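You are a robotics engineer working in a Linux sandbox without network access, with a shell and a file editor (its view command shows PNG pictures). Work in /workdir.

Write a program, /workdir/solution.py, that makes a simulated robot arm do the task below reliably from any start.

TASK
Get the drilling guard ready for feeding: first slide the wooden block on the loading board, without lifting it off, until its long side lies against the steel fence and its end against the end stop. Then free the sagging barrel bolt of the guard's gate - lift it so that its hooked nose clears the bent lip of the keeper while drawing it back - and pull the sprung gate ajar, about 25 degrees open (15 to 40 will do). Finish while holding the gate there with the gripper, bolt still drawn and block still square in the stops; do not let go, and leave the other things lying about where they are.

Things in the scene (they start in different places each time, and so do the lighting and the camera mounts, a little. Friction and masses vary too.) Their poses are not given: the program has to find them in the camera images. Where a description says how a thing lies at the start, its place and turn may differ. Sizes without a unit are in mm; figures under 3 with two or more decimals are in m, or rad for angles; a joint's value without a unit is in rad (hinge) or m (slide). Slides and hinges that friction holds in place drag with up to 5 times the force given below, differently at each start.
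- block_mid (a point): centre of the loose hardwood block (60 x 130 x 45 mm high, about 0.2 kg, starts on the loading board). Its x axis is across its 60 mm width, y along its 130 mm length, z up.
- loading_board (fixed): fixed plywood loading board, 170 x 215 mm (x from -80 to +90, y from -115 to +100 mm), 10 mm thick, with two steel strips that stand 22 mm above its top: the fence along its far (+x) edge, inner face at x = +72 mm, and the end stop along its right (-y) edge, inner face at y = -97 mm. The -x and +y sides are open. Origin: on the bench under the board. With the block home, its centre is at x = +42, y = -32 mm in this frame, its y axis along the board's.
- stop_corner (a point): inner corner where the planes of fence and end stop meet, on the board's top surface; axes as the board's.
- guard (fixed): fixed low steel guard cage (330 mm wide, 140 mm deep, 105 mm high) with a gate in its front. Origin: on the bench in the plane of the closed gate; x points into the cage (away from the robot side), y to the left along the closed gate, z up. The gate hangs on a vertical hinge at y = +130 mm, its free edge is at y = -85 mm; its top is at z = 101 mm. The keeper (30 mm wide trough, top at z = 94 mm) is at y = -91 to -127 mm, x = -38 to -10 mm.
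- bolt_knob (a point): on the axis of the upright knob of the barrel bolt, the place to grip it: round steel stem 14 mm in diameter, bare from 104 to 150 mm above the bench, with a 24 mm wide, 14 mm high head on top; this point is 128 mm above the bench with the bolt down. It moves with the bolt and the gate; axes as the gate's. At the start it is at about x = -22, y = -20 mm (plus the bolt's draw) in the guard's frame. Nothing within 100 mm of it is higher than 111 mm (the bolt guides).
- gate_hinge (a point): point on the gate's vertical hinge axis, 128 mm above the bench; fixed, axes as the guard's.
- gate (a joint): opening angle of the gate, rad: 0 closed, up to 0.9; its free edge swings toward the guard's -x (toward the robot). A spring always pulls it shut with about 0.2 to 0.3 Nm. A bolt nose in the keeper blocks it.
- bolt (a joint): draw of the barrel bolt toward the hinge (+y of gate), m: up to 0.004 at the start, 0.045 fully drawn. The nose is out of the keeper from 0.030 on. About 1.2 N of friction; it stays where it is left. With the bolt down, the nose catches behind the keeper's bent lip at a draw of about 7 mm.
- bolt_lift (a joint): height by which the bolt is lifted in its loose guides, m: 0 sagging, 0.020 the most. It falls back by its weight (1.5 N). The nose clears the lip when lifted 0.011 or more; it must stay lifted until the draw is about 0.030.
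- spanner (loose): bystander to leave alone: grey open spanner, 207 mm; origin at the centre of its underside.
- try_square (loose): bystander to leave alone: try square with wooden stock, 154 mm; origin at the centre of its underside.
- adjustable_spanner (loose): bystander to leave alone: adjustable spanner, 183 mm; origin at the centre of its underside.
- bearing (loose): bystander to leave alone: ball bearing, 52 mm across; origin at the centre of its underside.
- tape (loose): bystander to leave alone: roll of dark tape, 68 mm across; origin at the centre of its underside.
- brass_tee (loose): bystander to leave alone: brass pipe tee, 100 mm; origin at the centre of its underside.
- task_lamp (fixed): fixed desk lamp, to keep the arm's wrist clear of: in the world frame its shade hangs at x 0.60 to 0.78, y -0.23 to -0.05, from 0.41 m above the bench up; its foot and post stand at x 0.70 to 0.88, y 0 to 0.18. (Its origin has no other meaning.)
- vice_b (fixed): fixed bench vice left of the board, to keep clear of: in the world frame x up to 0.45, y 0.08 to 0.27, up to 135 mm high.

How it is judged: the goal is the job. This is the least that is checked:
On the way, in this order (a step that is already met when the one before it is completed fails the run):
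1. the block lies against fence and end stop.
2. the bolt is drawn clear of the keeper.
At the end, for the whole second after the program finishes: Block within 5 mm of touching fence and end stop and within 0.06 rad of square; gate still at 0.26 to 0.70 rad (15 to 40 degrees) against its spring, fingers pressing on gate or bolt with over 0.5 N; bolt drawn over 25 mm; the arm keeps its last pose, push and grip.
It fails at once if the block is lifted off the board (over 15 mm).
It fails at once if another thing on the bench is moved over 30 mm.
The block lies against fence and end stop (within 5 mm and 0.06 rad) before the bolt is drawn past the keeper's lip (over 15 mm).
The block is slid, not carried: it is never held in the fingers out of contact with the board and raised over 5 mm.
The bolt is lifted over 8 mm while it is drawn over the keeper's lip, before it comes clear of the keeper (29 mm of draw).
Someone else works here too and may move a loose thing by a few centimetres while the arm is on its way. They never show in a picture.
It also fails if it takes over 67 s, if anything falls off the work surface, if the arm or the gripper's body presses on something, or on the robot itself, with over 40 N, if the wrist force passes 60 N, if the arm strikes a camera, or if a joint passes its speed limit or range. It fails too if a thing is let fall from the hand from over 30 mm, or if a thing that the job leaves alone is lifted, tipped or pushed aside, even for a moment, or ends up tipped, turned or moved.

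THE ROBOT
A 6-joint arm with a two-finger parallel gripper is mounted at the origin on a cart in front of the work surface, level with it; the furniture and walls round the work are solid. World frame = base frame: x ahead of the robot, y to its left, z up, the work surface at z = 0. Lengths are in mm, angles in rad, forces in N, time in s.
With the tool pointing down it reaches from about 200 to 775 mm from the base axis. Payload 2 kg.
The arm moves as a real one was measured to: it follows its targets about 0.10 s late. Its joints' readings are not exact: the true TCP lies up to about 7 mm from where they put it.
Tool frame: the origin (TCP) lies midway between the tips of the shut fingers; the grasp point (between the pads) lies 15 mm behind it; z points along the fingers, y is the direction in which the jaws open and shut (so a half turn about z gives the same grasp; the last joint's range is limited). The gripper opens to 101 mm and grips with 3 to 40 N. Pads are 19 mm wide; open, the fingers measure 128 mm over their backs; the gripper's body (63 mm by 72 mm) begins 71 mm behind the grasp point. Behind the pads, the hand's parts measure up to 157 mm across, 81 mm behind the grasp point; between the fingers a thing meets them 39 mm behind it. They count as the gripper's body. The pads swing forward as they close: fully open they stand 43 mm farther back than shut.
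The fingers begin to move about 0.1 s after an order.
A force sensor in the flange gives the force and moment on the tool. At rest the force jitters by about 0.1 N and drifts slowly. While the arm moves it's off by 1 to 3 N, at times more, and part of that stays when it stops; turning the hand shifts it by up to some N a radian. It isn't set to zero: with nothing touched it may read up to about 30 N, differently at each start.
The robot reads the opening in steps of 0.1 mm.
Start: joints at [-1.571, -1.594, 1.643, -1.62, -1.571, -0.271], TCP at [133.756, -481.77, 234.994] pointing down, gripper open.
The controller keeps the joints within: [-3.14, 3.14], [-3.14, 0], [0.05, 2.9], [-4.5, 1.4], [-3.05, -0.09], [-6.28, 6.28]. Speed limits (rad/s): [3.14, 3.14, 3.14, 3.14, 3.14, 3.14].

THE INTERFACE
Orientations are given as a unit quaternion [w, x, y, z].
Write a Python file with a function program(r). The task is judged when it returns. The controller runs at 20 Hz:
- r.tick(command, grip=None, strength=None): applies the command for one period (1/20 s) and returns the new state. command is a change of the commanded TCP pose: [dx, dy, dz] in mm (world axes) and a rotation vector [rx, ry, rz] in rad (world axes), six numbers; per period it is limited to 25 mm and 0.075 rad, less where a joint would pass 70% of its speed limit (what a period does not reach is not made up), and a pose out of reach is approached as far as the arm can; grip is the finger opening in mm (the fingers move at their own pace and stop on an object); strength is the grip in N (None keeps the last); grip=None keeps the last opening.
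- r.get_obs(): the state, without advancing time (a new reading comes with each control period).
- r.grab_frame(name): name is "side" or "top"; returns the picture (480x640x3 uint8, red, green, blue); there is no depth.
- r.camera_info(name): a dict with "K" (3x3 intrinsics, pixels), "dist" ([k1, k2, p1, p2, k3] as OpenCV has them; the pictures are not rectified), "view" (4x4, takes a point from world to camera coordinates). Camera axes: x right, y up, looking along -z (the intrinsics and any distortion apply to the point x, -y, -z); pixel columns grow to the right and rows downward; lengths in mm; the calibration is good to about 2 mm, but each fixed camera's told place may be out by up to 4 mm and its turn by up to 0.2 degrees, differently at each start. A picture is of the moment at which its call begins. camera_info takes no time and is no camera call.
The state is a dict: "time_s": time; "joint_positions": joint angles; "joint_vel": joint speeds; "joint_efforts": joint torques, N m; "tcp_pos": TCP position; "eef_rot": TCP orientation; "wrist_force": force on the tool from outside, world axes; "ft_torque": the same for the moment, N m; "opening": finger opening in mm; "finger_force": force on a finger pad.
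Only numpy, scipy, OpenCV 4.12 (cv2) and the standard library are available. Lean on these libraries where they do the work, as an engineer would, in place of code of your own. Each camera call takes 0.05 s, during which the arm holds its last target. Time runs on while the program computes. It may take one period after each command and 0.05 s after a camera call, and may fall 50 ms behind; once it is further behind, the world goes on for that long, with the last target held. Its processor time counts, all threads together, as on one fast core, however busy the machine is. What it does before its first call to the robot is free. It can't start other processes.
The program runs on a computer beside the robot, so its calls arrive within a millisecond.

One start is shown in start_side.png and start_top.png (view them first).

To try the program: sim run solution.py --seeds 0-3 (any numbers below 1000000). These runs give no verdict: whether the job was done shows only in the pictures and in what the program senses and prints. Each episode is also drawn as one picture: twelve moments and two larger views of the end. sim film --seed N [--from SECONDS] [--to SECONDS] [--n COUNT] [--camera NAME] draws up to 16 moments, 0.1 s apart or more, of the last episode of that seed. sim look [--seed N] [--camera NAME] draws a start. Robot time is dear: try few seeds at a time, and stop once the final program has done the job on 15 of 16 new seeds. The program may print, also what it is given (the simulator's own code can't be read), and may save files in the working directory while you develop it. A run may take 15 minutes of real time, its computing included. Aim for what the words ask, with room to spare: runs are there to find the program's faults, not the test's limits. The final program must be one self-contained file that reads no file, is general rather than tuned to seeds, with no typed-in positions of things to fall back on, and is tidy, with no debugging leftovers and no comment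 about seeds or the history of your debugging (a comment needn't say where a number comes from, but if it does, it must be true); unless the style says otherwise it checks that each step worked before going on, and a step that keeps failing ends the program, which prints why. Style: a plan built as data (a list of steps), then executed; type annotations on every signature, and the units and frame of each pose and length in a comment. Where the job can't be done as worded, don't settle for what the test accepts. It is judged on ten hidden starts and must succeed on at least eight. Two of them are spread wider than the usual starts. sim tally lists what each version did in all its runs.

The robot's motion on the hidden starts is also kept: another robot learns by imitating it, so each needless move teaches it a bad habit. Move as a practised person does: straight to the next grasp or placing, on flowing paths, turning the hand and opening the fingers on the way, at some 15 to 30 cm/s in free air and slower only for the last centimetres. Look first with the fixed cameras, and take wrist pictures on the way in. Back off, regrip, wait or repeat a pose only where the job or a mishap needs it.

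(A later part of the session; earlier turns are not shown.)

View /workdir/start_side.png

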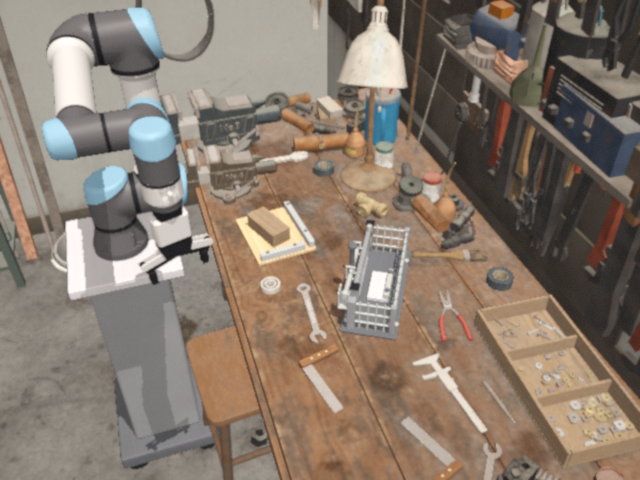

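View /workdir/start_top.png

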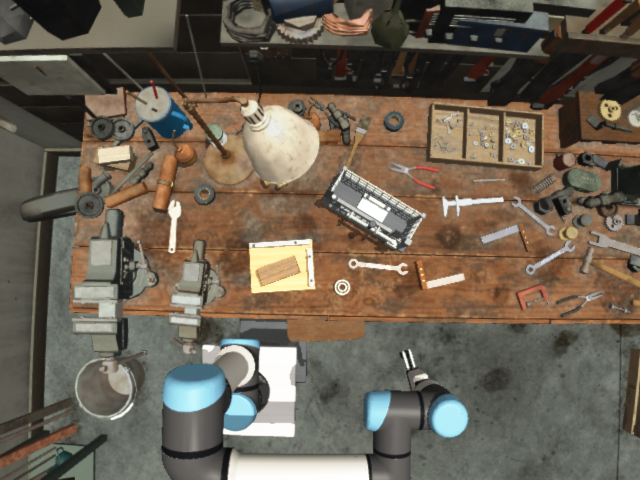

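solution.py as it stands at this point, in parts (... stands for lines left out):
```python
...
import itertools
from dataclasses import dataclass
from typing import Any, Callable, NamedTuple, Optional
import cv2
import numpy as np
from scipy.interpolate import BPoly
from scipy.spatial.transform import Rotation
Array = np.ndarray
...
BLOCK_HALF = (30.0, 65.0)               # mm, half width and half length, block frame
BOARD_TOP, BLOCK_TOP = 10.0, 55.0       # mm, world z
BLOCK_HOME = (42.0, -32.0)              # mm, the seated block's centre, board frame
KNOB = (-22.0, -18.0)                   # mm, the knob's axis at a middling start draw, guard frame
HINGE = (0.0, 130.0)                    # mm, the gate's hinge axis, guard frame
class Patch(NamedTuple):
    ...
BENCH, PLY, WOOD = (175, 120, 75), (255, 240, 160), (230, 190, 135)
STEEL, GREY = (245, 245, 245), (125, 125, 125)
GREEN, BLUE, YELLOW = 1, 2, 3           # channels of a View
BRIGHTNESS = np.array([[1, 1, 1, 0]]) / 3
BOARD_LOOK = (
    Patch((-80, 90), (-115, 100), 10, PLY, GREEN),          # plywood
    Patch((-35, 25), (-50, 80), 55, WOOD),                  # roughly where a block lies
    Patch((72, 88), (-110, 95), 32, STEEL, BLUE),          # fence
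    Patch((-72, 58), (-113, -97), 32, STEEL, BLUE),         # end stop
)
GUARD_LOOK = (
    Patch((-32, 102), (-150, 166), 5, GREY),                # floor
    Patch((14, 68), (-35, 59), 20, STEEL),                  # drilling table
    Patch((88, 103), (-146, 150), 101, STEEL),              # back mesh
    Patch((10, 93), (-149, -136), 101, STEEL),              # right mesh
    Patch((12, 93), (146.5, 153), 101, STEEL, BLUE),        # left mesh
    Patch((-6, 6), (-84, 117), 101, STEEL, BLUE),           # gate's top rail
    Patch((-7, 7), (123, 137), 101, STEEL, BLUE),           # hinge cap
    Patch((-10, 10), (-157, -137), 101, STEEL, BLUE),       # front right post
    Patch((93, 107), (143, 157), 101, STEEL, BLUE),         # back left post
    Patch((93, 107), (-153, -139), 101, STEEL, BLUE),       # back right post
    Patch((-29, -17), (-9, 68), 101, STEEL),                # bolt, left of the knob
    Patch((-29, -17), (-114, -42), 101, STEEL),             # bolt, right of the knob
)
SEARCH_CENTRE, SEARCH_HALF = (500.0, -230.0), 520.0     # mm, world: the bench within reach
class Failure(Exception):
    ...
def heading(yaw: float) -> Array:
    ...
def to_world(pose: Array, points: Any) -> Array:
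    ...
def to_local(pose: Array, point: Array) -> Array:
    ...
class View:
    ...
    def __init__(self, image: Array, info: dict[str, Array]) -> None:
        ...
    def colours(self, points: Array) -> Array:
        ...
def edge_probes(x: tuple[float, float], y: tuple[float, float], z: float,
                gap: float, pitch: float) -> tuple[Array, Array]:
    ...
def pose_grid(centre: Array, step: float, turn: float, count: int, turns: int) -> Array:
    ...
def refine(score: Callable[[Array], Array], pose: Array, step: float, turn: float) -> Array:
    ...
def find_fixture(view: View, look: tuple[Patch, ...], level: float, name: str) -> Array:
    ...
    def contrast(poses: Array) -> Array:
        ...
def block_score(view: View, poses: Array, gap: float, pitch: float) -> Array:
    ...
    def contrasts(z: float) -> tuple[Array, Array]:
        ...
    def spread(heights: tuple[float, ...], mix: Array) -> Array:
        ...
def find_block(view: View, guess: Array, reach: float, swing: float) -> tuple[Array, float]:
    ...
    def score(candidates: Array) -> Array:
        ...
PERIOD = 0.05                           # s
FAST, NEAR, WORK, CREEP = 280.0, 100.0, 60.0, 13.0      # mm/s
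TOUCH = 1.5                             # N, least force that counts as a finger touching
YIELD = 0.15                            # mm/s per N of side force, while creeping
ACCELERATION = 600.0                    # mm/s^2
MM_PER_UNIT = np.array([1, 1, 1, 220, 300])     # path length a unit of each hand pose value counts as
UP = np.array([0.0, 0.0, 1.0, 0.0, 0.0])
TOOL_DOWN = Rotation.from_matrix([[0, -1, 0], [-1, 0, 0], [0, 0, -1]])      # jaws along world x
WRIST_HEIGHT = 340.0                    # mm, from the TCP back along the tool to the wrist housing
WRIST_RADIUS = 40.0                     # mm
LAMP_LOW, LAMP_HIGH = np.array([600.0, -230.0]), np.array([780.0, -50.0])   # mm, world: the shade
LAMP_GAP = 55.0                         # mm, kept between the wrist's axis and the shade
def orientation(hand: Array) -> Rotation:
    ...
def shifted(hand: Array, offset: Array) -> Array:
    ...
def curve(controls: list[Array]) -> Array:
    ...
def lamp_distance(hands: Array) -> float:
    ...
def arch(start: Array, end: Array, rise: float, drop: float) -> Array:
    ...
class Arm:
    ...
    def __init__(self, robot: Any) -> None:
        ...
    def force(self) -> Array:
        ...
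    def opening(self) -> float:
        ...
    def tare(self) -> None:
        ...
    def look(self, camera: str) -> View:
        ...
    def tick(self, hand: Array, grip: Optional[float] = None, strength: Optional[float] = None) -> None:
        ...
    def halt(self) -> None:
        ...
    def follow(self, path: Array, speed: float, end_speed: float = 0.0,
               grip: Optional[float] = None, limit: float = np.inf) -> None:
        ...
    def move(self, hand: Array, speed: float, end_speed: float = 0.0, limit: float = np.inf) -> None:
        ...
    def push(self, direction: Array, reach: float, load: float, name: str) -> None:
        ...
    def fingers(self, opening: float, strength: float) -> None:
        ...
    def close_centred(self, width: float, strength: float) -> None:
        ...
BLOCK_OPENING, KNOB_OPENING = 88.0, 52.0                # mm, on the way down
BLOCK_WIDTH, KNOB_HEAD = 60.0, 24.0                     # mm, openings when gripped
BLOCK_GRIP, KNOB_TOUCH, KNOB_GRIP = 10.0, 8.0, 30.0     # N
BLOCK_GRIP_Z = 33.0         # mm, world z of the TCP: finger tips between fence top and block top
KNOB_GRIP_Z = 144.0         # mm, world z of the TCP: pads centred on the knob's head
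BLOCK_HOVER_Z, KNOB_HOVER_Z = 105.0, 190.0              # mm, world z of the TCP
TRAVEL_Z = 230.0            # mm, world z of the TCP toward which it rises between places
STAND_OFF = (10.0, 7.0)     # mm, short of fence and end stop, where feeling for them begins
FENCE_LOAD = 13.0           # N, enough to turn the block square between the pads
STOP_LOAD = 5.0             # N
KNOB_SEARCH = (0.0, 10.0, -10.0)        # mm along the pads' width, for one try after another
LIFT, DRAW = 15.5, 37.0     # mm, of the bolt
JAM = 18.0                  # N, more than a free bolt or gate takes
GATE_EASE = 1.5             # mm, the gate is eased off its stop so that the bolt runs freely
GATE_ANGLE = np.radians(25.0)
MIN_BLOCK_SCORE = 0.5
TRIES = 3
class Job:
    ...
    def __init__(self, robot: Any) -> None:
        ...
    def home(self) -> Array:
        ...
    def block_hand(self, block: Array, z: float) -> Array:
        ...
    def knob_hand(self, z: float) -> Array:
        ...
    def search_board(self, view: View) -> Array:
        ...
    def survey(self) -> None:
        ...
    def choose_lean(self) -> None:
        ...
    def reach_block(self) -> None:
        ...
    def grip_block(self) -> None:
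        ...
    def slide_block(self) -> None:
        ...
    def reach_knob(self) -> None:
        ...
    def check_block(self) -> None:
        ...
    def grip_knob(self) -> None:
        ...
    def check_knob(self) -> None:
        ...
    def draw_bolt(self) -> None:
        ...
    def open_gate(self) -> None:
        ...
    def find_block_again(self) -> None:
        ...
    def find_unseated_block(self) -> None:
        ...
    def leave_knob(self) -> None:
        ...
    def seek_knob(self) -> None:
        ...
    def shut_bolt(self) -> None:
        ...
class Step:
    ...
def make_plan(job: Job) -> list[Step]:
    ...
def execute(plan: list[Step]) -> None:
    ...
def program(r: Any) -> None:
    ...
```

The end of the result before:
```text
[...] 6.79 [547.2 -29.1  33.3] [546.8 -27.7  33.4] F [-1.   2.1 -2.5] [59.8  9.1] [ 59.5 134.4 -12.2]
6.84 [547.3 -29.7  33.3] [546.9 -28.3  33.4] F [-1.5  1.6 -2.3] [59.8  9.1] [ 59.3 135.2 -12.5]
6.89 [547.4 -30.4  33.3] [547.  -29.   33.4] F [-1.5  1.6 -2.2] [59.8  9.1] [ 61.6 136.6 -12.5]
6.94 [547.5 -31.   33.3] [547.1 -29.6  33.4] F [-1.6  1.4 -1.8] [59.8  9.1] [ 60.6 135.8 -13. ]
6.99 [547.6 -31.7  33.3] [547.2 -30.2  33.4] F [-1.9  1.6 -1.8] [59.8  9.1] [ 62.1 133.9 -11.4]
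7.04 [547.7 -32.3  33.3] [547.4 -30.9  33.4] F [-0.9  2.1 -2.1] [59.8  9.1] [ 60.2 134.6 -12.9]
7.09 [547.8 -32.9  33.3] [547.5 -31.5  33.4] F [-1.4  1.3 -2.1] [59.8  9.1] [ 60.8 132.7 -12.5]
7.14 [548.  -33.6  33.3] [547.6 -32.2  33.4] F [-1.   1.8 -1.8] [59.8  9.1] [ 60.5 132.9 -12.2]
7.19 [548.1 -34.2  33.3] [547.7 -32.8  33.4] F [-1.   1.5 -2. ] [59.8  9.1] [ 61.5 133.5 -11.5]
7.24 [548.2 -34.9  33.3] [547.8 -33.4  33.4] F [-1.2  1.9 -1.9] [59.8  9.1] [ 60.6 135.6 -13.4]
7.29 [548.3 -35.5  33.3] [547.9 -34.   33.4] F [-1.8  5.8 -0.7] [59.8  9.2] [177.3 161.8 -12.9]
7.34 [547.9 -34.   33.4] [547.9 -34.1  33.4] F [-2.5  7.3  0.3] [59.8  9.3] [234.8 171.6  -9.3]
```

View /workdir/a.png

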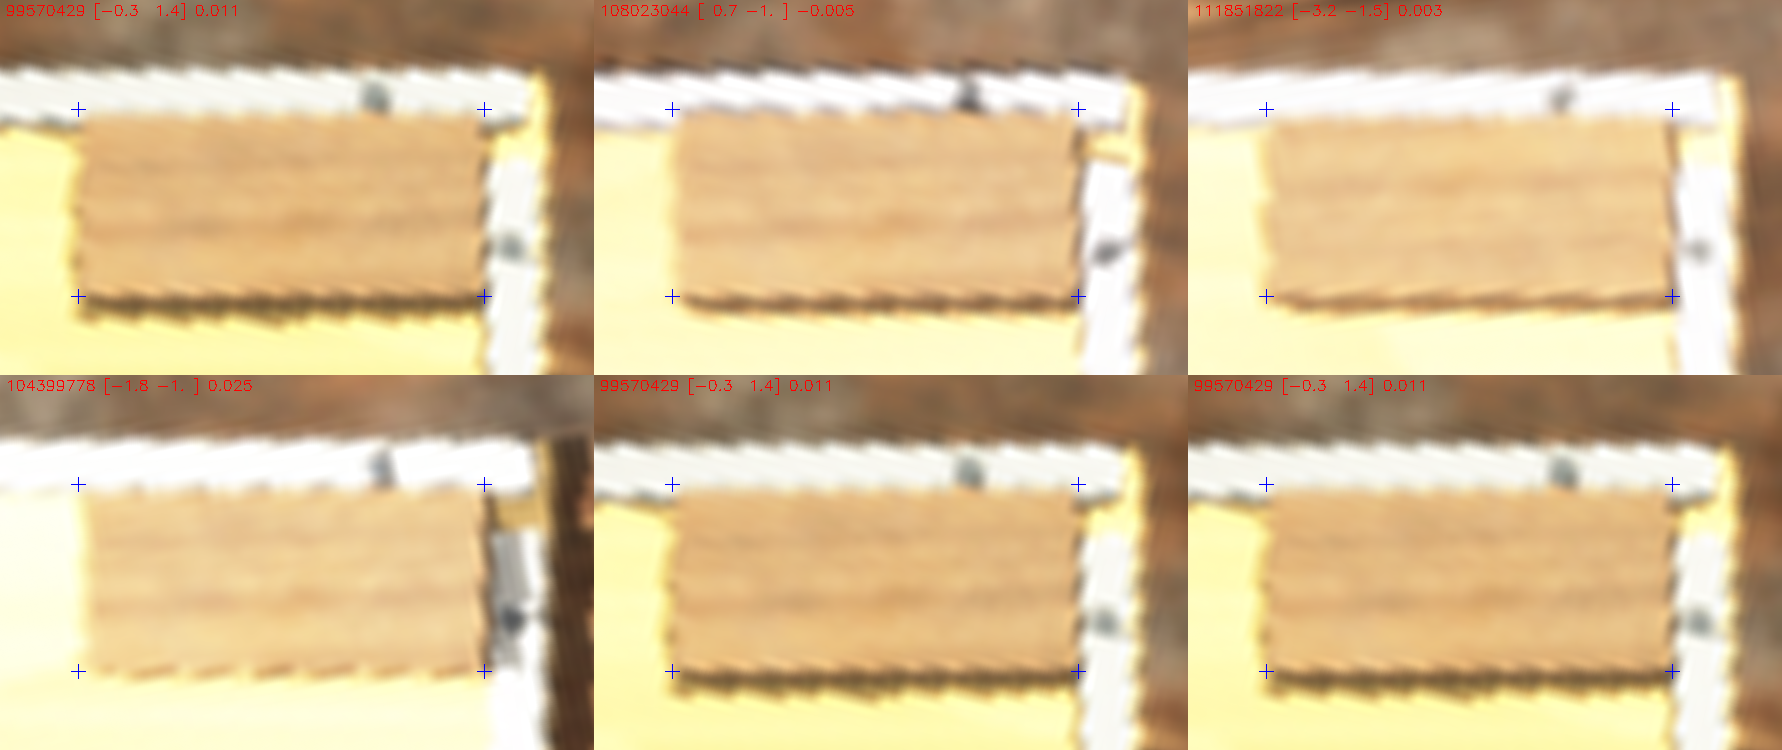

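```bash
cd /workdir; sed -i 's/^FENCE_LOAD = 13.0/FENCE_LOAD = 11.0/; s/^STOP_LOAD = 5.0/STOP_LOAD = 6.5/' solution.py; cat solution.py
```

```text
"""Slide the block into its stops, then lift and draw the guard's bolt and hold the gate ajar.

Lengths are in mm, angles in rad, forces in N and times in s.
A "pose" is [x, y, yaw] of a thing on the bench, in the world frame.
A "hand pose" is [x, y, z, yaw, lean] of the TCP, in the world frame: yaw is the heading of the
axis along which the jaws close, and lean tips the downward tool about that axis.
"""
import itertools
from dataclasses import dataclass
from typing import Any, Callable, NamedTuple, Optional

import cv2
import numpy as np
from scipy.interpolate import BPoly
from scipy.spatial.transform import Rotation

Array = np.ndarray

# ---------------------------------------------------------------- the things
BLOCK_HALF = (30.0, 65.0)               # mm, half width and half length, block frame
BOARD_TOP, BLOCK_TOP = 10.0, 55.0       # mm, world z
BLOCK_HOME = (42.0, -32.0)              # mm, the seated block's centre, board frame
KNOB = (-22.0, -18.0)                   # mm, the knob's axis at a middling start draw, guard frame
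HINGE = (0.0, 130.0)                    # mm, the gate's hinge axis, guard frame


class Patch(NamedTuple):
    """A level rectangle of a thing as seen from above; mm in the thing's own frame."""
    x: tuple[float, float]
    y: tuple[float, float]
    z: float
    colour: tuple[int, int, int]
    channel: Optional[int] = None       # colour channel in which it outshines what is round it


BENCH, PLY, WOOD = (175, 120, 75), (255, 240, 160), (230, 190, 135)
STEEL, GREY = (245, 245, 245), (125, 125, 125)
GREEN, BLUE, YELLOW = 1, 2, 3           # channels of a View
BRIGHTNESS = np.array([[1, 1, 1, 0]]) / 3
BOARD_LOOK = (
    Patch((-80, 90), (-115, 100), 10, PLY, GREEN),          # plywood
    Patch((-35, 25), (-50, 80), 55, WOOD),                  # roughly where a block lies
    Patch((72, 88), (-110, 95), 32, STEEL, BLUE),          # fence
    Patch((-72, 58), (-113, -97), 32, STEEL, BLUE),         # end stop
)
GUARD_LOOK = (
    Patch((-32, 102), (-150, 166), 5, GREY),                # floor
    Patch((14, 68), (-35, 59), 20, STEEL),                  # drilling table
    Patch((88, 103), (-146, 150), 101, STEEL),              # back mesh
    Patch((10, 93), (-149, -136), 101, STEEL),              # right mesh
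    Patch((12, 93), (146.5, 153), 101, STEEL, BLUE),        # left mesh
    Patch((-6, 6), (-84, 117), 101, STEEL, BLUE),           # gate's top rail
    Patch((-7, 7), (123, 137), 101, STEEL, BLUE),           # hinge cap
    Patch((-10, 10), (-157, -137), 101, STEEL, BLUE),       # front right post
    Patch((93, 107), (143, 157), 101, STEEL, BLUE),         # back left post
    Patch((93, 107), (-153, -139), 101, STEEL, BLUE),       # back right post
    Patch((-29, -17), (-9, 68), 101, STEEL),                # bolt, left of the knob
    Patch((-29, -17), (-114, -42), 101, STEEL),             # bolt, right of the knob
)
SEARCH_CENTRE, SEARCH_HALF = (500.0, -230.0), 520.0     # mm, world: the bench within reach


class Failure(Exception):
    """A step did not work."""


# ---------------------------------------------------------------- geometry
def heading(yaw: float) -> Array:
    """Level unit vector at this yaw, world frame."""
    return np.array([np.cos(yaw), np.sin(yaw), 0.0])


def to_world(pose: Array, points: Any) -> Array:
    """Points (..., 2 or 3; mm) in the frame of `pose` -> world; poses and points broadcast."""
    points = np.asarray(points, float)
    x, y, cos, sin = points[..., 0], points[..., 1], np.cos(pose[..., 2]), np.sin(pose[..., 2])
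    level = [pose[..., 0] + cos * x - sin * y, pose[..., 1] + sin * x + cos * y]
    height = [np.broadcast_to(points[..., 2], level[0].shape)] if points.shape[-1] == 3 else []
    return np.stack(level + height, axis=-1)


def to_local(pose: Array, point: Array) -> Array:
    """World x, y (mm) -> x, y (mm) in the frame of `pose`."""
    return to_world(np.array([0.0, 0.0, -pose[2]]), point[:2] - pose[:2])


# ---------------------------------------------------------------- vision
class View:
    """One picture and the calibration of its camera."""

    def __init__(self, image: Array, info: dict[str, Array]) -> None:
        rgb = image.astype(np.float32)
        yellowness = cv2.transform(cv2.log(rgb + 1), np.array([[-0.6, 1.0, -0.4]]))     # shadow-proof
        self.image = np.dstack([rgb, cv2.blur(yellowness, (3, 3))])
        self.info = info
        self.eye = np.linalg.inv(info["view"])[:3, 3]       # mm, world
        self.overhead = info["view"][2, 2] > 0.9

    def colours(self, points: Array) -> Array:
        """Red, green, blue and yellowness seen at world points (n, m, 3; mm)."""
        view, matrix = self.info["view"].astype(np.float32), self.info["K"]
        cam = cv2.transform(points.astype(np.float32), view[:3])
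        x, y = -cam[..., 0] / cam[..., 2], cam[..., 1] / cam[..., 2]
        k1, k2 = map(float, self.info["dist"][:2])
        radius2 = x * x + y * y
        scale = 1 + radius2 * (k1 + k2 * radius2)
        column = float(matrix[0, 0]) * x * scale + float(matrix[0, 2])
        row = float(matrix[1, 1]) * y * scale + float(matrix[1, 2])
        return cv2.remap(self.image, column, row, cv2.INTER_LINEAR)


def edge_probes(x: tuple[float, float], y: tuple[float, float], z: float,
                gap: float, pitch: float) -> tuple[Array, Array]:
    """Points on a rectangle's outline and their outward offsets of length `gap` (n, 3; mm)."""
    points, offsets = [], []
    for axis, (across, along) in enumerate(((x, y), (y, x))):
        count = max(2, round((along[1] - along[0]) / pitch))
        for side, sign in zip(across, (-1, 1)):
            for place in np.linspace(*along, 2 * count + 1)[1::2]:
                points.append((side, place, z) if axis == 0 else (place, side, z))
                offsets.append(sign * gap * np.eye(3)[axis])
    return np.array(points), np.array(offsets)


def pose_grid(centre: Array, step: float, turn: float, count: int, turns: int) -> Array:
    """Poses within `count` steps (mm) and `turns` turns (rad) of `centre`."""
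    steps, angles = step * np.arange(-count, count + 1), turn * np.arange(-turns, turns + 1)
    return centre + np.stack(np.meshgrid(steps, steps, angles), axis=-1).reshape(-1, 3)


def refine(score: Callable[[Array], Array], pose: Array, step: float, turn: float) -> Array:
    """The best-scoring pose near `pose`, from ever finer grids (first `step` mm, `turn` rad)."""
    for scale in (1.0, 0.4, 0.15):
        poses = pose_grid(pose, step * scale, turn * scale, 2, 2)
        pose = poses[np.argmax(score(poses))]
    return pose


def find_fixture(view: View, look: tuple[Patch, ...], level: float, name: str) -> Array:
    """Pose of a fixed thing: match a drawing of it at height `level` (mm), then fit its edges."""
    cell, margin = 5.0, 15.0                                # mm
    low = np.min([(p.x[0], p.y[0]) for p in look], axis=0) - margin
    high = np.max([(p.x[1], p.y[1]) for p in look], axis=0) + margin
    drawing = np.full((*(high - low).astype(int), 3), BENCH, np.float32)
    for patch in look:
        rows, columns = (np.array([patch.x, patch.y]) - low[:, None]).astype(int)
        drawing[slice(*rows), slice(*columns)] = patch.colour
    drawing = cv2.resize(drawing, None, fx=1 / cell, fy=1 / cell, interpolation=cv2.INTER_AREA)

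    ticks = np.arange(-SEARCH_HALF, SEARCH_HALF, cell) + cell / 2
    plane = np.stack(np.meshgrid(ticks, ticks, [level], indexing="ij"), axis=-1)[:, :, 0]
    best, pose = -1.0, np.zeros(3)
    for yaw in np.radians(np.arange(-60, 61, 4)):
        frame = np.array([*SEARCH_CENTRE, yaw])
        seen = cv2.cvtColor(view.colours(to_world(frame, plane)), cv2.COLOR_RGBA2RGB)
        match = cv2.matchTemplate(seen, drawing, cv2.TM_CCOEFF_NORMED)
        _, value, _, (column, row) = cv2.minMaxLoc(match)
        if value > best:
            origin = cell * np.array([row, column]) - SEARCH_HALF - low
            best, pose = value, np.array([*to_world(frame, origin), yaw])
    if best < 0.5:
        raise Failure(f"the {name} is not to be seen (match {best:.2f})")

    edges = [(*edge_probes(p.x, p.y, p.z, 2.5, 6.0), p.channel) for p in look if p.channel]

    def contrast(poses: Array) -> Array:
        total = np.zeros(len(poses))
        for points, offsets, channel in edges:
            inner, outer = (view.colours(to_world(poses[:, None], points + sign * offsets))
                            for sign in (-1, 1))
            total += np.tanh((inner - outer)[..., channel] / 120).sum(axis=1)
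        return total

    return refine(contrast, refine(contrast, pose, 3.0, 0.02), 1.0, 0.005)


def block_score(view: View, poses: Array, gap: float, pitch: float) -> Array:
    """How well each pose explains the picture as the block: edges first, then an even colour."""
    spans = [(-half, half) for half in BLOCK_HALF]
    poses = poses[:, None]

    def contrasts(z: float) -> tuple[Array, Array]:
        """Gain in brightness and in yellowness outward across the outline at height `z` (mm)."""
        points, offsets = edge_probes(*spans, z, gap, pitch)
        inner, outer = (view.colours(to_world(poses, points + sign * offsets)) for sign in (-1, 1))
        gain = outer - inner
        return np.tanh(cv2.transform(gain, BRIGHTNESS) / 30), np.tanh(gain[..., YELLOW] / 0.04)

    def spread(heights: tuple[float, ...], mix: Array) -> Array:
        """Unevenness of a mix of channels within the block at these heights (mm)."""
        points = np.array(list(itertools.product((-22, 22), (-57, -19, 19, 57), heights)))
        return cv2.transform(view.colours(to_world(poses, points)), mix).std(axis=1)

    normals = edge_probes(*spans, 0.0, 1.0, pitch)[1][:, :2]
    eye = to_world(poses * (0, 0, -1), view.eye[:2] - poses[..., :2])[:, 0]     # mm, block frame
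    shown = np.clip(2 * eye @ normals.T / view.eye[2], 0, 1)    # how much of each side face shows
    (top, top_yellow), (foot, foot_yellow) = contrasts(BLOCK_TOP), contrasts(BOARD_TOP)
    if view.overhead:       # the board is too bright here to keep its hue
        edges = np.abs(top) + shown * np.abs(foot)
        return edges.mean(axis=1) - spread((BLOCK_TOP,), BRIGHTNESS) / 50
    # The side faces are dark; the arm's shadow adds edges of brightness but hardly any of hue.
    edges = (1 - shown) * (np.abs(top) + top_yellow) + shown * (foot - top + foot_yellow)
    return edges.mean(axis=1) - spread((15.0, 35.0, BLOCK_TOP), np.eye(4)[[YELLOW]]) / 0.07


def find_block(view: View, guess: Array, reach: float, swing: float) -> tuple[Array, float]:
    """Pose and score of the block, sought within `reach` mm and `swing` rad of pose `guess`."""
    step, turn = 6.0, 0.1
    poses = pose_grid(guess, step, turn, round(reach / step), round(swing / turn))
    seeds = poses[np.argsort(block_score(view, poses, 5.0, 22.0))[-4:]]

    def score(candidates: Array) -> Array:
        return block_score(view, candidates, 2.5, 10.0)

    near = np.vstack([pose_grid(seed, step / 3, turn / 3, 1, 1) for seed in seeds])
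    pose = refine(score, near[np.argmax(score(near))], 1.5, 0.02)
    return pose, float(score(pose[None])[0])


# ---------------------------------------------------------------- the arm
PERIOD = 0.05                           # s
FAST, NEAR, WORK, CREEP = 280.0, 100.0, 60.0, 13.0      # mm/s
TOUCH = 1.5                             # N, least force that counts as a finger touching
YIELD = 0.15                            # mm/s per N of side force, while creeping
ACCELERATION = 600.0                    # mm/s^2
MM_PER_UNIT = np.array([1, 1, 1, 220, 300])     # path length a unit of each hand pose value counts as
UP = np.array([0.0, 0.0, 1.0, 0.0, 0.0])
TOOL_DOWN = Rotation.from_matrix([[0, -1, 0], [-1, 0, 0], [0, 0, -1]])      # jaws along world x
WRIST_HEIGHT = 340.0                    # mm, from the TCP back along the tool to the wrist housing
WRIST_RADIUS = 40.0                     # mm
LAMP_LOW, LAMP_HIGH = np.array([600.0, -230.0]), np.array([780.0, -50.0])   # mm, world: the shade
LAMP_GAP = 55.0                         # mm, kept between the wrist's axis and the shade


def orientation(hand: Array) -> Rotation:
    """The tool's orientation in the world at a hand pose."""
    return Rotation.from_euler("ZX", [hand[3], -hand[4]]) * TOOL_DOWN


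def shifted(hand: Array, offset: Array) -> Array:
    """A hand pose moved by `offset` (x, y, z; mm, world)."""
    return hand + np.append(offset, (0.0, 0.0))


def curve(controls: list[Array]) -> Array:
    """Hand poses along the Bezier curve with these control poses."""
    return BPoly(np.array(controls)[:, None], [0, 1])(np.linspace(0, 1, 120))


def lamp_distance(hands: Array) -> float:
    """Least level distance (mm) from the wrist's axis to the lamp shade over these hand poses."""
    wrists = to_world(hands[:, [0, 1, 3]], np.outer(WRIST_HEIGHT * np.sin(hands[:, 4]), (0, 1)))
    return float(np.linalg.norm(wrists - np.clip(wrists, LAMP_LOW, LAMP_HIGH), axis=1).min())


def arch(start: Array, end: Array, rise: float, drop: float) -> Array:
    """A free-air path that sets off upward (`rise` mm) and arrives downward (`drop` mm).

    It bows toward the robot no more than it takes to keep the wrist off the lamp.
    """
    first, last = start + rise * UP, end + drop * UP
    backs = np.outer(np.arange(0.0, 450.0, 15.0), (-1, 0, 0))
    paths = [curve([start, shifted(first, back / 2), shifted((first + last) / 2, back), last, end])
             for back in backs]
    gaps = np.array([lamp_distance(path) for path in paths])
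    if gaps.max() < WRIST_RADIUS:
        raise Failure("there is no way past the lamp")
    return paths[np.argmax(gaps >= min(LAMP_GAP, gaps.max()) - 3.0)]


class Arm:
    """Paced, force-watched motion on top of the 20 Hz interface."""

    def __init__(self, robot: Any) -> None:
        self.robot = robot
        self.state = robot.get_obs()
        turn = Rotation.from_quat(np.roll(self.state["eef_rot"], -1)) * TOOL_DOWN.inv()
        self.hand = np.array([*self.state["tcp_pos"], turn.as_euler("ZYX")[0], 0.0])    # commanded
        self.speed = 0.0                                    # mm/s
        self.zero = self.state["wrist_force"]               # N, world
        self.trail: list[Array] = []                        # hand poses commanded since it was cleared

    @property
    def force(self) -> Array:
        """Force on the tool since the last tare (N, world)."""
        return self.state["wrist_force"] - self.zero

    @property
    def opening(self) -> float:
        """Finger opening (mm)."""
        return self.state["opening"]

    def tare(self) -> None:
        self.zero = self.state["wrist_force"]

    def look(self, camera: str) -> View:
        return View(self.robot.grab_frame(camera), self.robot.camera_info(camera))

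    def tick(self, hand: Array, grip: Optional[float] = None, strength: Optional[float] = None) -> None:
        """Command a hand pose (and an opening in mm, a grip in N) for one period."""
< truncated lines 301-308 >
...ops pushing on."""
        self.tick(np.array([*self.state["tcp_pos"], *self.hand[3:]]))
        self.speed = 0.0

    def follow(self, path: Array, speed: float, end_speed: float = 0.0,
               grip: Optional[float] = None, limit: float = np.inf) -> None:
        """Follow hand poses at up to `speed` mm/s; fail if the force passes `limit` N.

        The fingers go to `grip` mm on the way, once the hand is well clear of its start.
        """
        lengths = np.linalg.norm(np.diff(path, axis=0) * MM_PER_UNIT, axis=1)
        along = np.concatenate([[0.0], np.cumsum(lengths)])
        marks, pace = [0.0], self.speed
        while marks[-1] < along[-1] - 0.05:
            braking = ACCELERATION * PERIOD / 2
            stoppable = np.sqrt(braking**2 + end_speed**2 + 2 * ACCELERATION * (along[-1] - marks[-1]))
            pace = min(speed, pace + ACCELERATION * PERIOD, max(stoppable - braking, end_speed))
            marks.append(marks[-1] + pace * PERIOD)
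        for mark in marks[1:]:
            place = mark * along[-1] / marks[-1]
            hand = np.array([np.interp(place, along, values) for values in path.T])
            self.tick(hand, grip if place > along[-1] / 3 else None)
            met = np.linalg.norm(self.force)
            if met > limit:
                self.halt()
                raise Failure(f"the hand met {met:.0f} N of resistance")

    def move(self, hand: Array, speed: float, end_speed: float = 0.0, limit: float = np.inf) -> None:
        """Go straight to a hand pose."""
        self.follow(np.array([self.hand, hand]), speed, end_speed, limit=limit)

    def push(self, direction: Array, reach: float, load: float, name: str) -> None:
        """Creep along `direction` (world) until `load` N push back, at most `reach` mm."""
        across = np.cross(UP[:3], direction)
        for _ in range(round(reach / (CREEP * PERIOD))):
            give = YIELD * (self.force @ across) * across
            self.tick(shifted(self.hand, PERIOD * (CREEP * direction + give)))
            if -self.force @ direction > load:
                self.halt()
                return
        raise Failure(f"the {name} was not felt")

    def fingers(self, opening: float, strength: float) -> None:
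        """Move the fingers toward `opening` mm with `strength` N until they arrive or stall."""
        seen = []
        for _ in range(40):
            self.tick(self.hand, opening, strength)
            seen.append(self.opening)
            if abs(self.opening - opening) < 3.0 or (len(seen) > 4 and np.ptp(seen[-3:]) < 0.3):
                return

    def close_centred(self, width: float, strength: float) -> None:
        """Close gently on a thing `width` mm wide; the finger that meets it first stays with it."""
        jaws, centre, felt = heading(self.hand[3]), self.hand, False
        for count, order in enumerate(np.arange(self.opening, width - 10.0, -2.0)):
            if count <= 3:      # the arm is still coming to rest
                self.tare()
            elif not felt and abs(self.force @ jaws) > TOUCH:
                slack = max(0.0, self.opening - width) / 2
                centre, felt = shifted(self.hand, np.sign(self.force @ jaws) * slack * jaws), True
            self.tick(self.hand + np.clip(centre - self.hand, -1.5, 1.5), order, strength)


# ---------------------------------------------------------------- the job
BLOCK_OPENING, KNOB_OPENING = 88.0, 52.0                # mm, on the way down
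BLOCK_WIDTH, KNOB_HEAD = 60.0, 24.0                     # mm, openings when gripped
BLOCK_GRIP, KNOB_TOUCH, KNOB_GRIP = 10.0, 8.0, 30.0     # N
BLOCK_GRIP_Z = 33.0         # mm, world z of the TCP: finger tips between fence top and block top
KNOB_GRIP_Z = 144.0         # mm, world z of the TCP: pads centred on the knob's head
BLOCK_HOVER_Z, KNOB_HOVER_Z = 105.0, 190.0              # mm, world z of the TCP
TRAVEL_Z = 230.0            # mm, world z of the TCP toward which it rises between places
STAND_OFF = (10.0, 7.0)     # mm, short of fence and end stop, where feeling for them begins
FENCE_LOAD = 11.0           # N, enough to turn the block square between the pads
STOP_LOAD = 6.5             # N
KNOB_SEARCH = (0.0, 10.0, -10.0)        # mm along the pads' width, for one try after another
LIFT, DRAW = 15.5, 37.0     # mm, of the bolt
JAM = 18.0                  # N, more than a free bolt or gate takes
GATE_EASE = 1.5             # mm, the gate is eased off its stop so that the bolt runs freely
GATE_ANGLE = np.radians(25.0)
MIN_BLOCK_SCORE = 0.5
TRIES = 3


class Job:
    """What is known of the scene, and the steps that act on it."""

    def __init__(self, robot: Any) -> None:
        self.arm = Arm(robot)
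        self.board = self.guard = self.block = np.zeros(3)  # poses, as the top camera has them
        self.side_bias = np.zeros(3)    # the side camera's pose of a thing less the top camera's
        self.arm_bias = np.zeros(3)     # mm, world: the arm's reading of a place less the top camera's
        self.lean = 0.0                 # rad, of the hand while it holds the block
        self.knob_misses = 0            # failed tries at the knob so far
        self.gripped = np.zeros(5)      # hand pose at which the knob was gripped

    def home(self) -> Array:
        """Pose of the seated block."""
        return np.array([*to_world(self.board, BLOCK_HOME), self.board[2]])

    def block_hand(self, block: Array, z: float) -> Array:
        """Hand pose over a block pose at world height `z` (mm), plus the dip of the leaning pads."""
        return np.array([*block[:2], z + 8.0 * np.sin(self.lean), block[2], self.lean])

    def knob_hand(self, z: float) -> Array:
        """Hand pose on the knob's axis at world height `z` (mm).

        The pads' width lies along the board's x, the direction in which the fence has shown
        the error between camera and arm; the closing jaws take up the error across it.
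        """
        aside = KNOB_SEARCH[self.knob_misses % len(KNOB_SEARCH)] * heading(self.board[2])
        place = to_world(self.guard, KNOB) + (self.arm_bias + aside)[:2]
        turn = np.pi / 2 if self.lean else -np.pi / 2       # swings a leaning wrist away from the lamp
        return np.array([*place, z, self.board[2] + turn, 0.0])

    def search_board(self, view: View) -> Array:
        """Pose of the block, sought all over the board."""
        middle = np.array([*to_world(self.board, (0, 5)), self.board[2]])
        block, score = find_block(view, middle, 60, 0.8)
        if score < MIN_BLOCK_SCORE:
            raise Failure(f"the block is not to be seen on the board (score {score:.2f})")
        return block

    def survey(self) -> None:
        """Find board, guard and block while the arm is still out of the pictures' way."""
        top, side = self.arm.look("top"), self.arm.look("side")
        self.board = find_fixture(top, BOARD_LOOK, 15.0, "board")
        self.guard = find_fixture(top, GUARD_LOOK, 101.0, "guard")
        self.block = self.search_board(top)
        self.side_bias = find_block(side, self.block, 18, 0.1)[0] - self.block
        self.choose_lean()

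    def choose_lean(self) -> None:
        """Lean the hand to the left just enough for the wrist to clear the lamp while sliding."""
        for lean in np.radians(np.arange(0, 36, 2)):
            self.lean = lean
            hands = [self.block_hand(pose, BLOCK_GRIP_Z) for pose in (self.block, self.home())]
            if lamp_distance(curve(hands)) >= LAMP_GAP:
                break

    def reach_block(self) -> None:
        """Swing over the block, turning and opening the hand on the way."""
        arm, hover = self.arm, self.block_hand(self.block, BLOCK_HOVER_Z)
        away = np.linalg.norm((hover - arm.hand)[:2])       # mm
        rise = np.clip(TRAVEL_Z - arm.hand[2], 0.0, away / 3)
        arm.follow(arch(arm.hand, hover, rise, min(away / 3, 100.0)), FAST, NEAR, BLOCK_OPENING)

    def grip_block(self) -> None:
        """Take a last look, as the block may have been moved; go down and close across it."""
        arm = self.arm
        seen, score = find_block(arm.look("side"), self.block + self.side_bias, 54, 0.5)
        seen -= self.side_bias
        moved = np.linalg.norm((seen - self.block) * (1, 1, 65)) > 8.0
        if moved and score > MIN_BLOCK_SCORE:
            self.block = seen
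        grasp = self.block_hand(self.block, BLOCK_GRIP_Z)
        arm.tare()
        arm.follow(curve([arm.hand, grasp + 55 * UP, grasp + 35 * UP, grasp]), 1.2 * NEAR, limit=15.0)
        arm.fingers(BLOCK_WIDTH - 15, BLOCK_GRIP)
        if abs(arm.opening - BLOCK_WIDTH) > 5.0:
            raise Failure(f"the fingers closed to {arm.opening:.0f} mm, not on the block")

    def slide_block(self) -> None:
        """Slide and turn the block to just short of the stops, then feel for each in turn."""
        arm, home = self.arm, self.home()
        inward, along = heading(home[2]), heading(home[2] + np.pi / 2)
        seated = self.block_hand(home, BLOCK_GRIP_Z)
        arm.tare()
        arm.move(shifted(seated, STAND_OFF[1] * along - STAND_OFF[0] * inward), NEAR, CREEP, 25.0)
        arm.tare()
        arm.push(inward, 30.0, FENCE_LOAD, "fence")
        self.arm_bias = (arm.hand - seated)[:3] @ inward * inward
        arm.push(-along, 60.0, STOP_LOAD, "end stop")

    def reach_knob(self) -> None:
        """Let go of the block and swing over the knob."""
        arm = self.arm
        arm.fingers(BLOCK_WIDTH + 20, BLOCK_GRIP)
        path = arch(arm.hand, self.knob_hand(KNOB_HOVER_Z), TRAVEL_Z - arm.hand[2], 50.0)
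        arm.follow(path, FAST, NEAR, KNOB_OPENING)

    def check_block(self) -> None:
        """See that the block is still where touch left it; glare makes this the coarser measure."""
        home = self.home()
        block, score = find_block(self.arm.look("top"), home, 18, 0.1)
        off = np.abs(to_local(home, block)).max()
        if score < MIN_BLOCK_SCORE / 2 or off > 7.0 or abs(block[2] - home[2]) > 0.06:
            raise Failure("the block is not square in the stops")

    def grip_knob(self) -> None:
        """Go down round the knob's head, which keeps the fingers well above the guard, and grip."""
        arm = self.arm
        arm.tare()
        arm.move(self.knob_hand(KNOB_GRIP_Z), NEAR, limit=12.0)
        arm.close_centred(KNOB_HEAD, KNOB_TOUCH)
        arm.tick(arm.hand, 0.0, KNOB_GRIP)
        self.check_knob()
        self.gripped, arm.trail = arm.hand, [arm.hand]

    def check_knob(self) -> None:
        if not KNOB_HEAD - 5.0 < self.arm.opening < KNOB_HEAD + 2.0:    # the pads give a little
            raise Failure(f"the fingers stand at {self.arm.opening:.1f} mm, not on the knob")

    def draw_bolt(self) -> None:
        """Lift the nose over the keeper's lip and draw the bolt toward the hinge."""
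        arm = self.arm
        inward, along = heading(self.guard[2]), heading(self.guard[2] + np.pi / 2)
        lifted = shifted(self.gripped, -GATE_EASE * inward) + LIFT * UP
        arm.move(lifted, WORK, limit=JAM)
        arm.move(shifted(lifted, DRAW * along), WORK, 20.0, limit=JAM)
        self.check_knob()

    def open_gate(self) -> None:
        """Swing the hand about the hinge, and see that it holds the knob once at rest."""
        arm = self.arm
        hinge = self.gripped[:2] + to_world(self.guard, HINGE) - to_world(self.guard, KNOB)  # mm, world
        turns = np.linspace(0.0, -GATE_ANGLE, 30)
        path = np.tile(arm.hand, (len(turns), 1))
        path[:, :2] = to_world(np.array([[*hinge, turn] for turn in turns]), arm.hand[:2] - hinge)
        path[:, 3] += turns
        arm.follow(path, 2 * WORK, limit=JAM)
        for _ in range(4):
            arm.tick(arm.hand)
        self.check_knob()

    def find_block_again(self) -> None:
        """Let go, rise until the side camera sees past the hand, and look for the block."""
        arm = self.arm
        arm.fingers(BLOCK_OPENING, BLOCK_GRIP)
        arm.move(arm.hand + (KNOB_HOVER_Z - arm.hand[2]) * UP, FAST)
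        self.block = self.search_board(arm.look("side")) - self.side_bias

    def find_unseated_block(self) -> None:
        self.block = self.search_board(self.arm.look("top"))

    def leave_knob(self) -> None:
        """Let go and rise over the place of the next try."""
        arm = self.arm
        arm.fingers(KNOB_OPENING, KNOB_TOUCH)
        hover = self.knob_hand(KNOB_HOVER_Z)
        arm.follow(curve([arm.hand, arm.hand + (hover[2] - arm.hand[2]) * UP, hover]), NEAR)

    def seek_knob(self) -> None:
        """After a miss, make the next try a little to one side."""
        self.knob_misses += 1
        self.leave_knob()

    def shut_bolt(self) -> None:
        """Take gate and bolt back the way they came, to be gripped afresh."""
        arm = self.arm
        arm.follow(np.array(arm.trail[::-1]), WORK, limit=45.0)
        self.leave_knob()


# ---------------------------------------------------------------- the plan
@dataclass(frozen=True)
class Step:
    name: str
    action: Callable[[], None]                      # raises Failure if it did not work
    recover: Optional[Callable[[], None]] = None    # run after a failure
    resume: Optional[str] = None                    # step to go on from then; None ends the job


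def make_plan(job: Job) -> list[Step]:
    return [
        Step("survey", job.survey, resume="survey"),
        Step("reach block", job.reach_block),
        Step("grip block", job.grip_block, job.find_block_again, "reach block"),
        Step("slide block home", job.slide_block, job.find_block_again, "reach block"),
        Step("reach knob", job.reach_knob),
        Step("check block", job.check_block, job.find_unseated_block, "reach block"),
        Step("grip knob", job.grip_knob, job.seek_knob, "grip knob"),
        Step("lift and draw bolt", job.draw_bolt, job.shut_bolt, "grip knob"),
        Step("pull gate ajar", job.open_gate, job.shut_bolt, "grip knob"),
        Step("check block at the end", job.check_block),
    ]


def execute(plan: list[Step]) -> None:
    """Run the steps in turn; raises Failure once one keeps failing or cannot be made good."""
    names = [step.name for step in plan]
    failures = dict.fromkeys(names, 0)
    index = 0
    while index < len(plan):
        step = plan[index]
        try:
            step.action()
            index += 1
        except Failure as failure:
            failures[step.name] += 1
            if step.resume is None or failures[step.name] == TRIES:
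                raise Failure(f"{step.name}: {failure}") from failure
            print(f"{step.name}: {failure}; trying again")
            if step.recover:
                step.recover()
            index = names.index(step.resume)


def program(r: Any) -> None:
    try:
        execute(make_plan(Job(r)))
        print("Done: block in the stops, bolt drawn, gate held ajar.")
    except Failure as failure:
        print(f"Stopped. {failure}")
```

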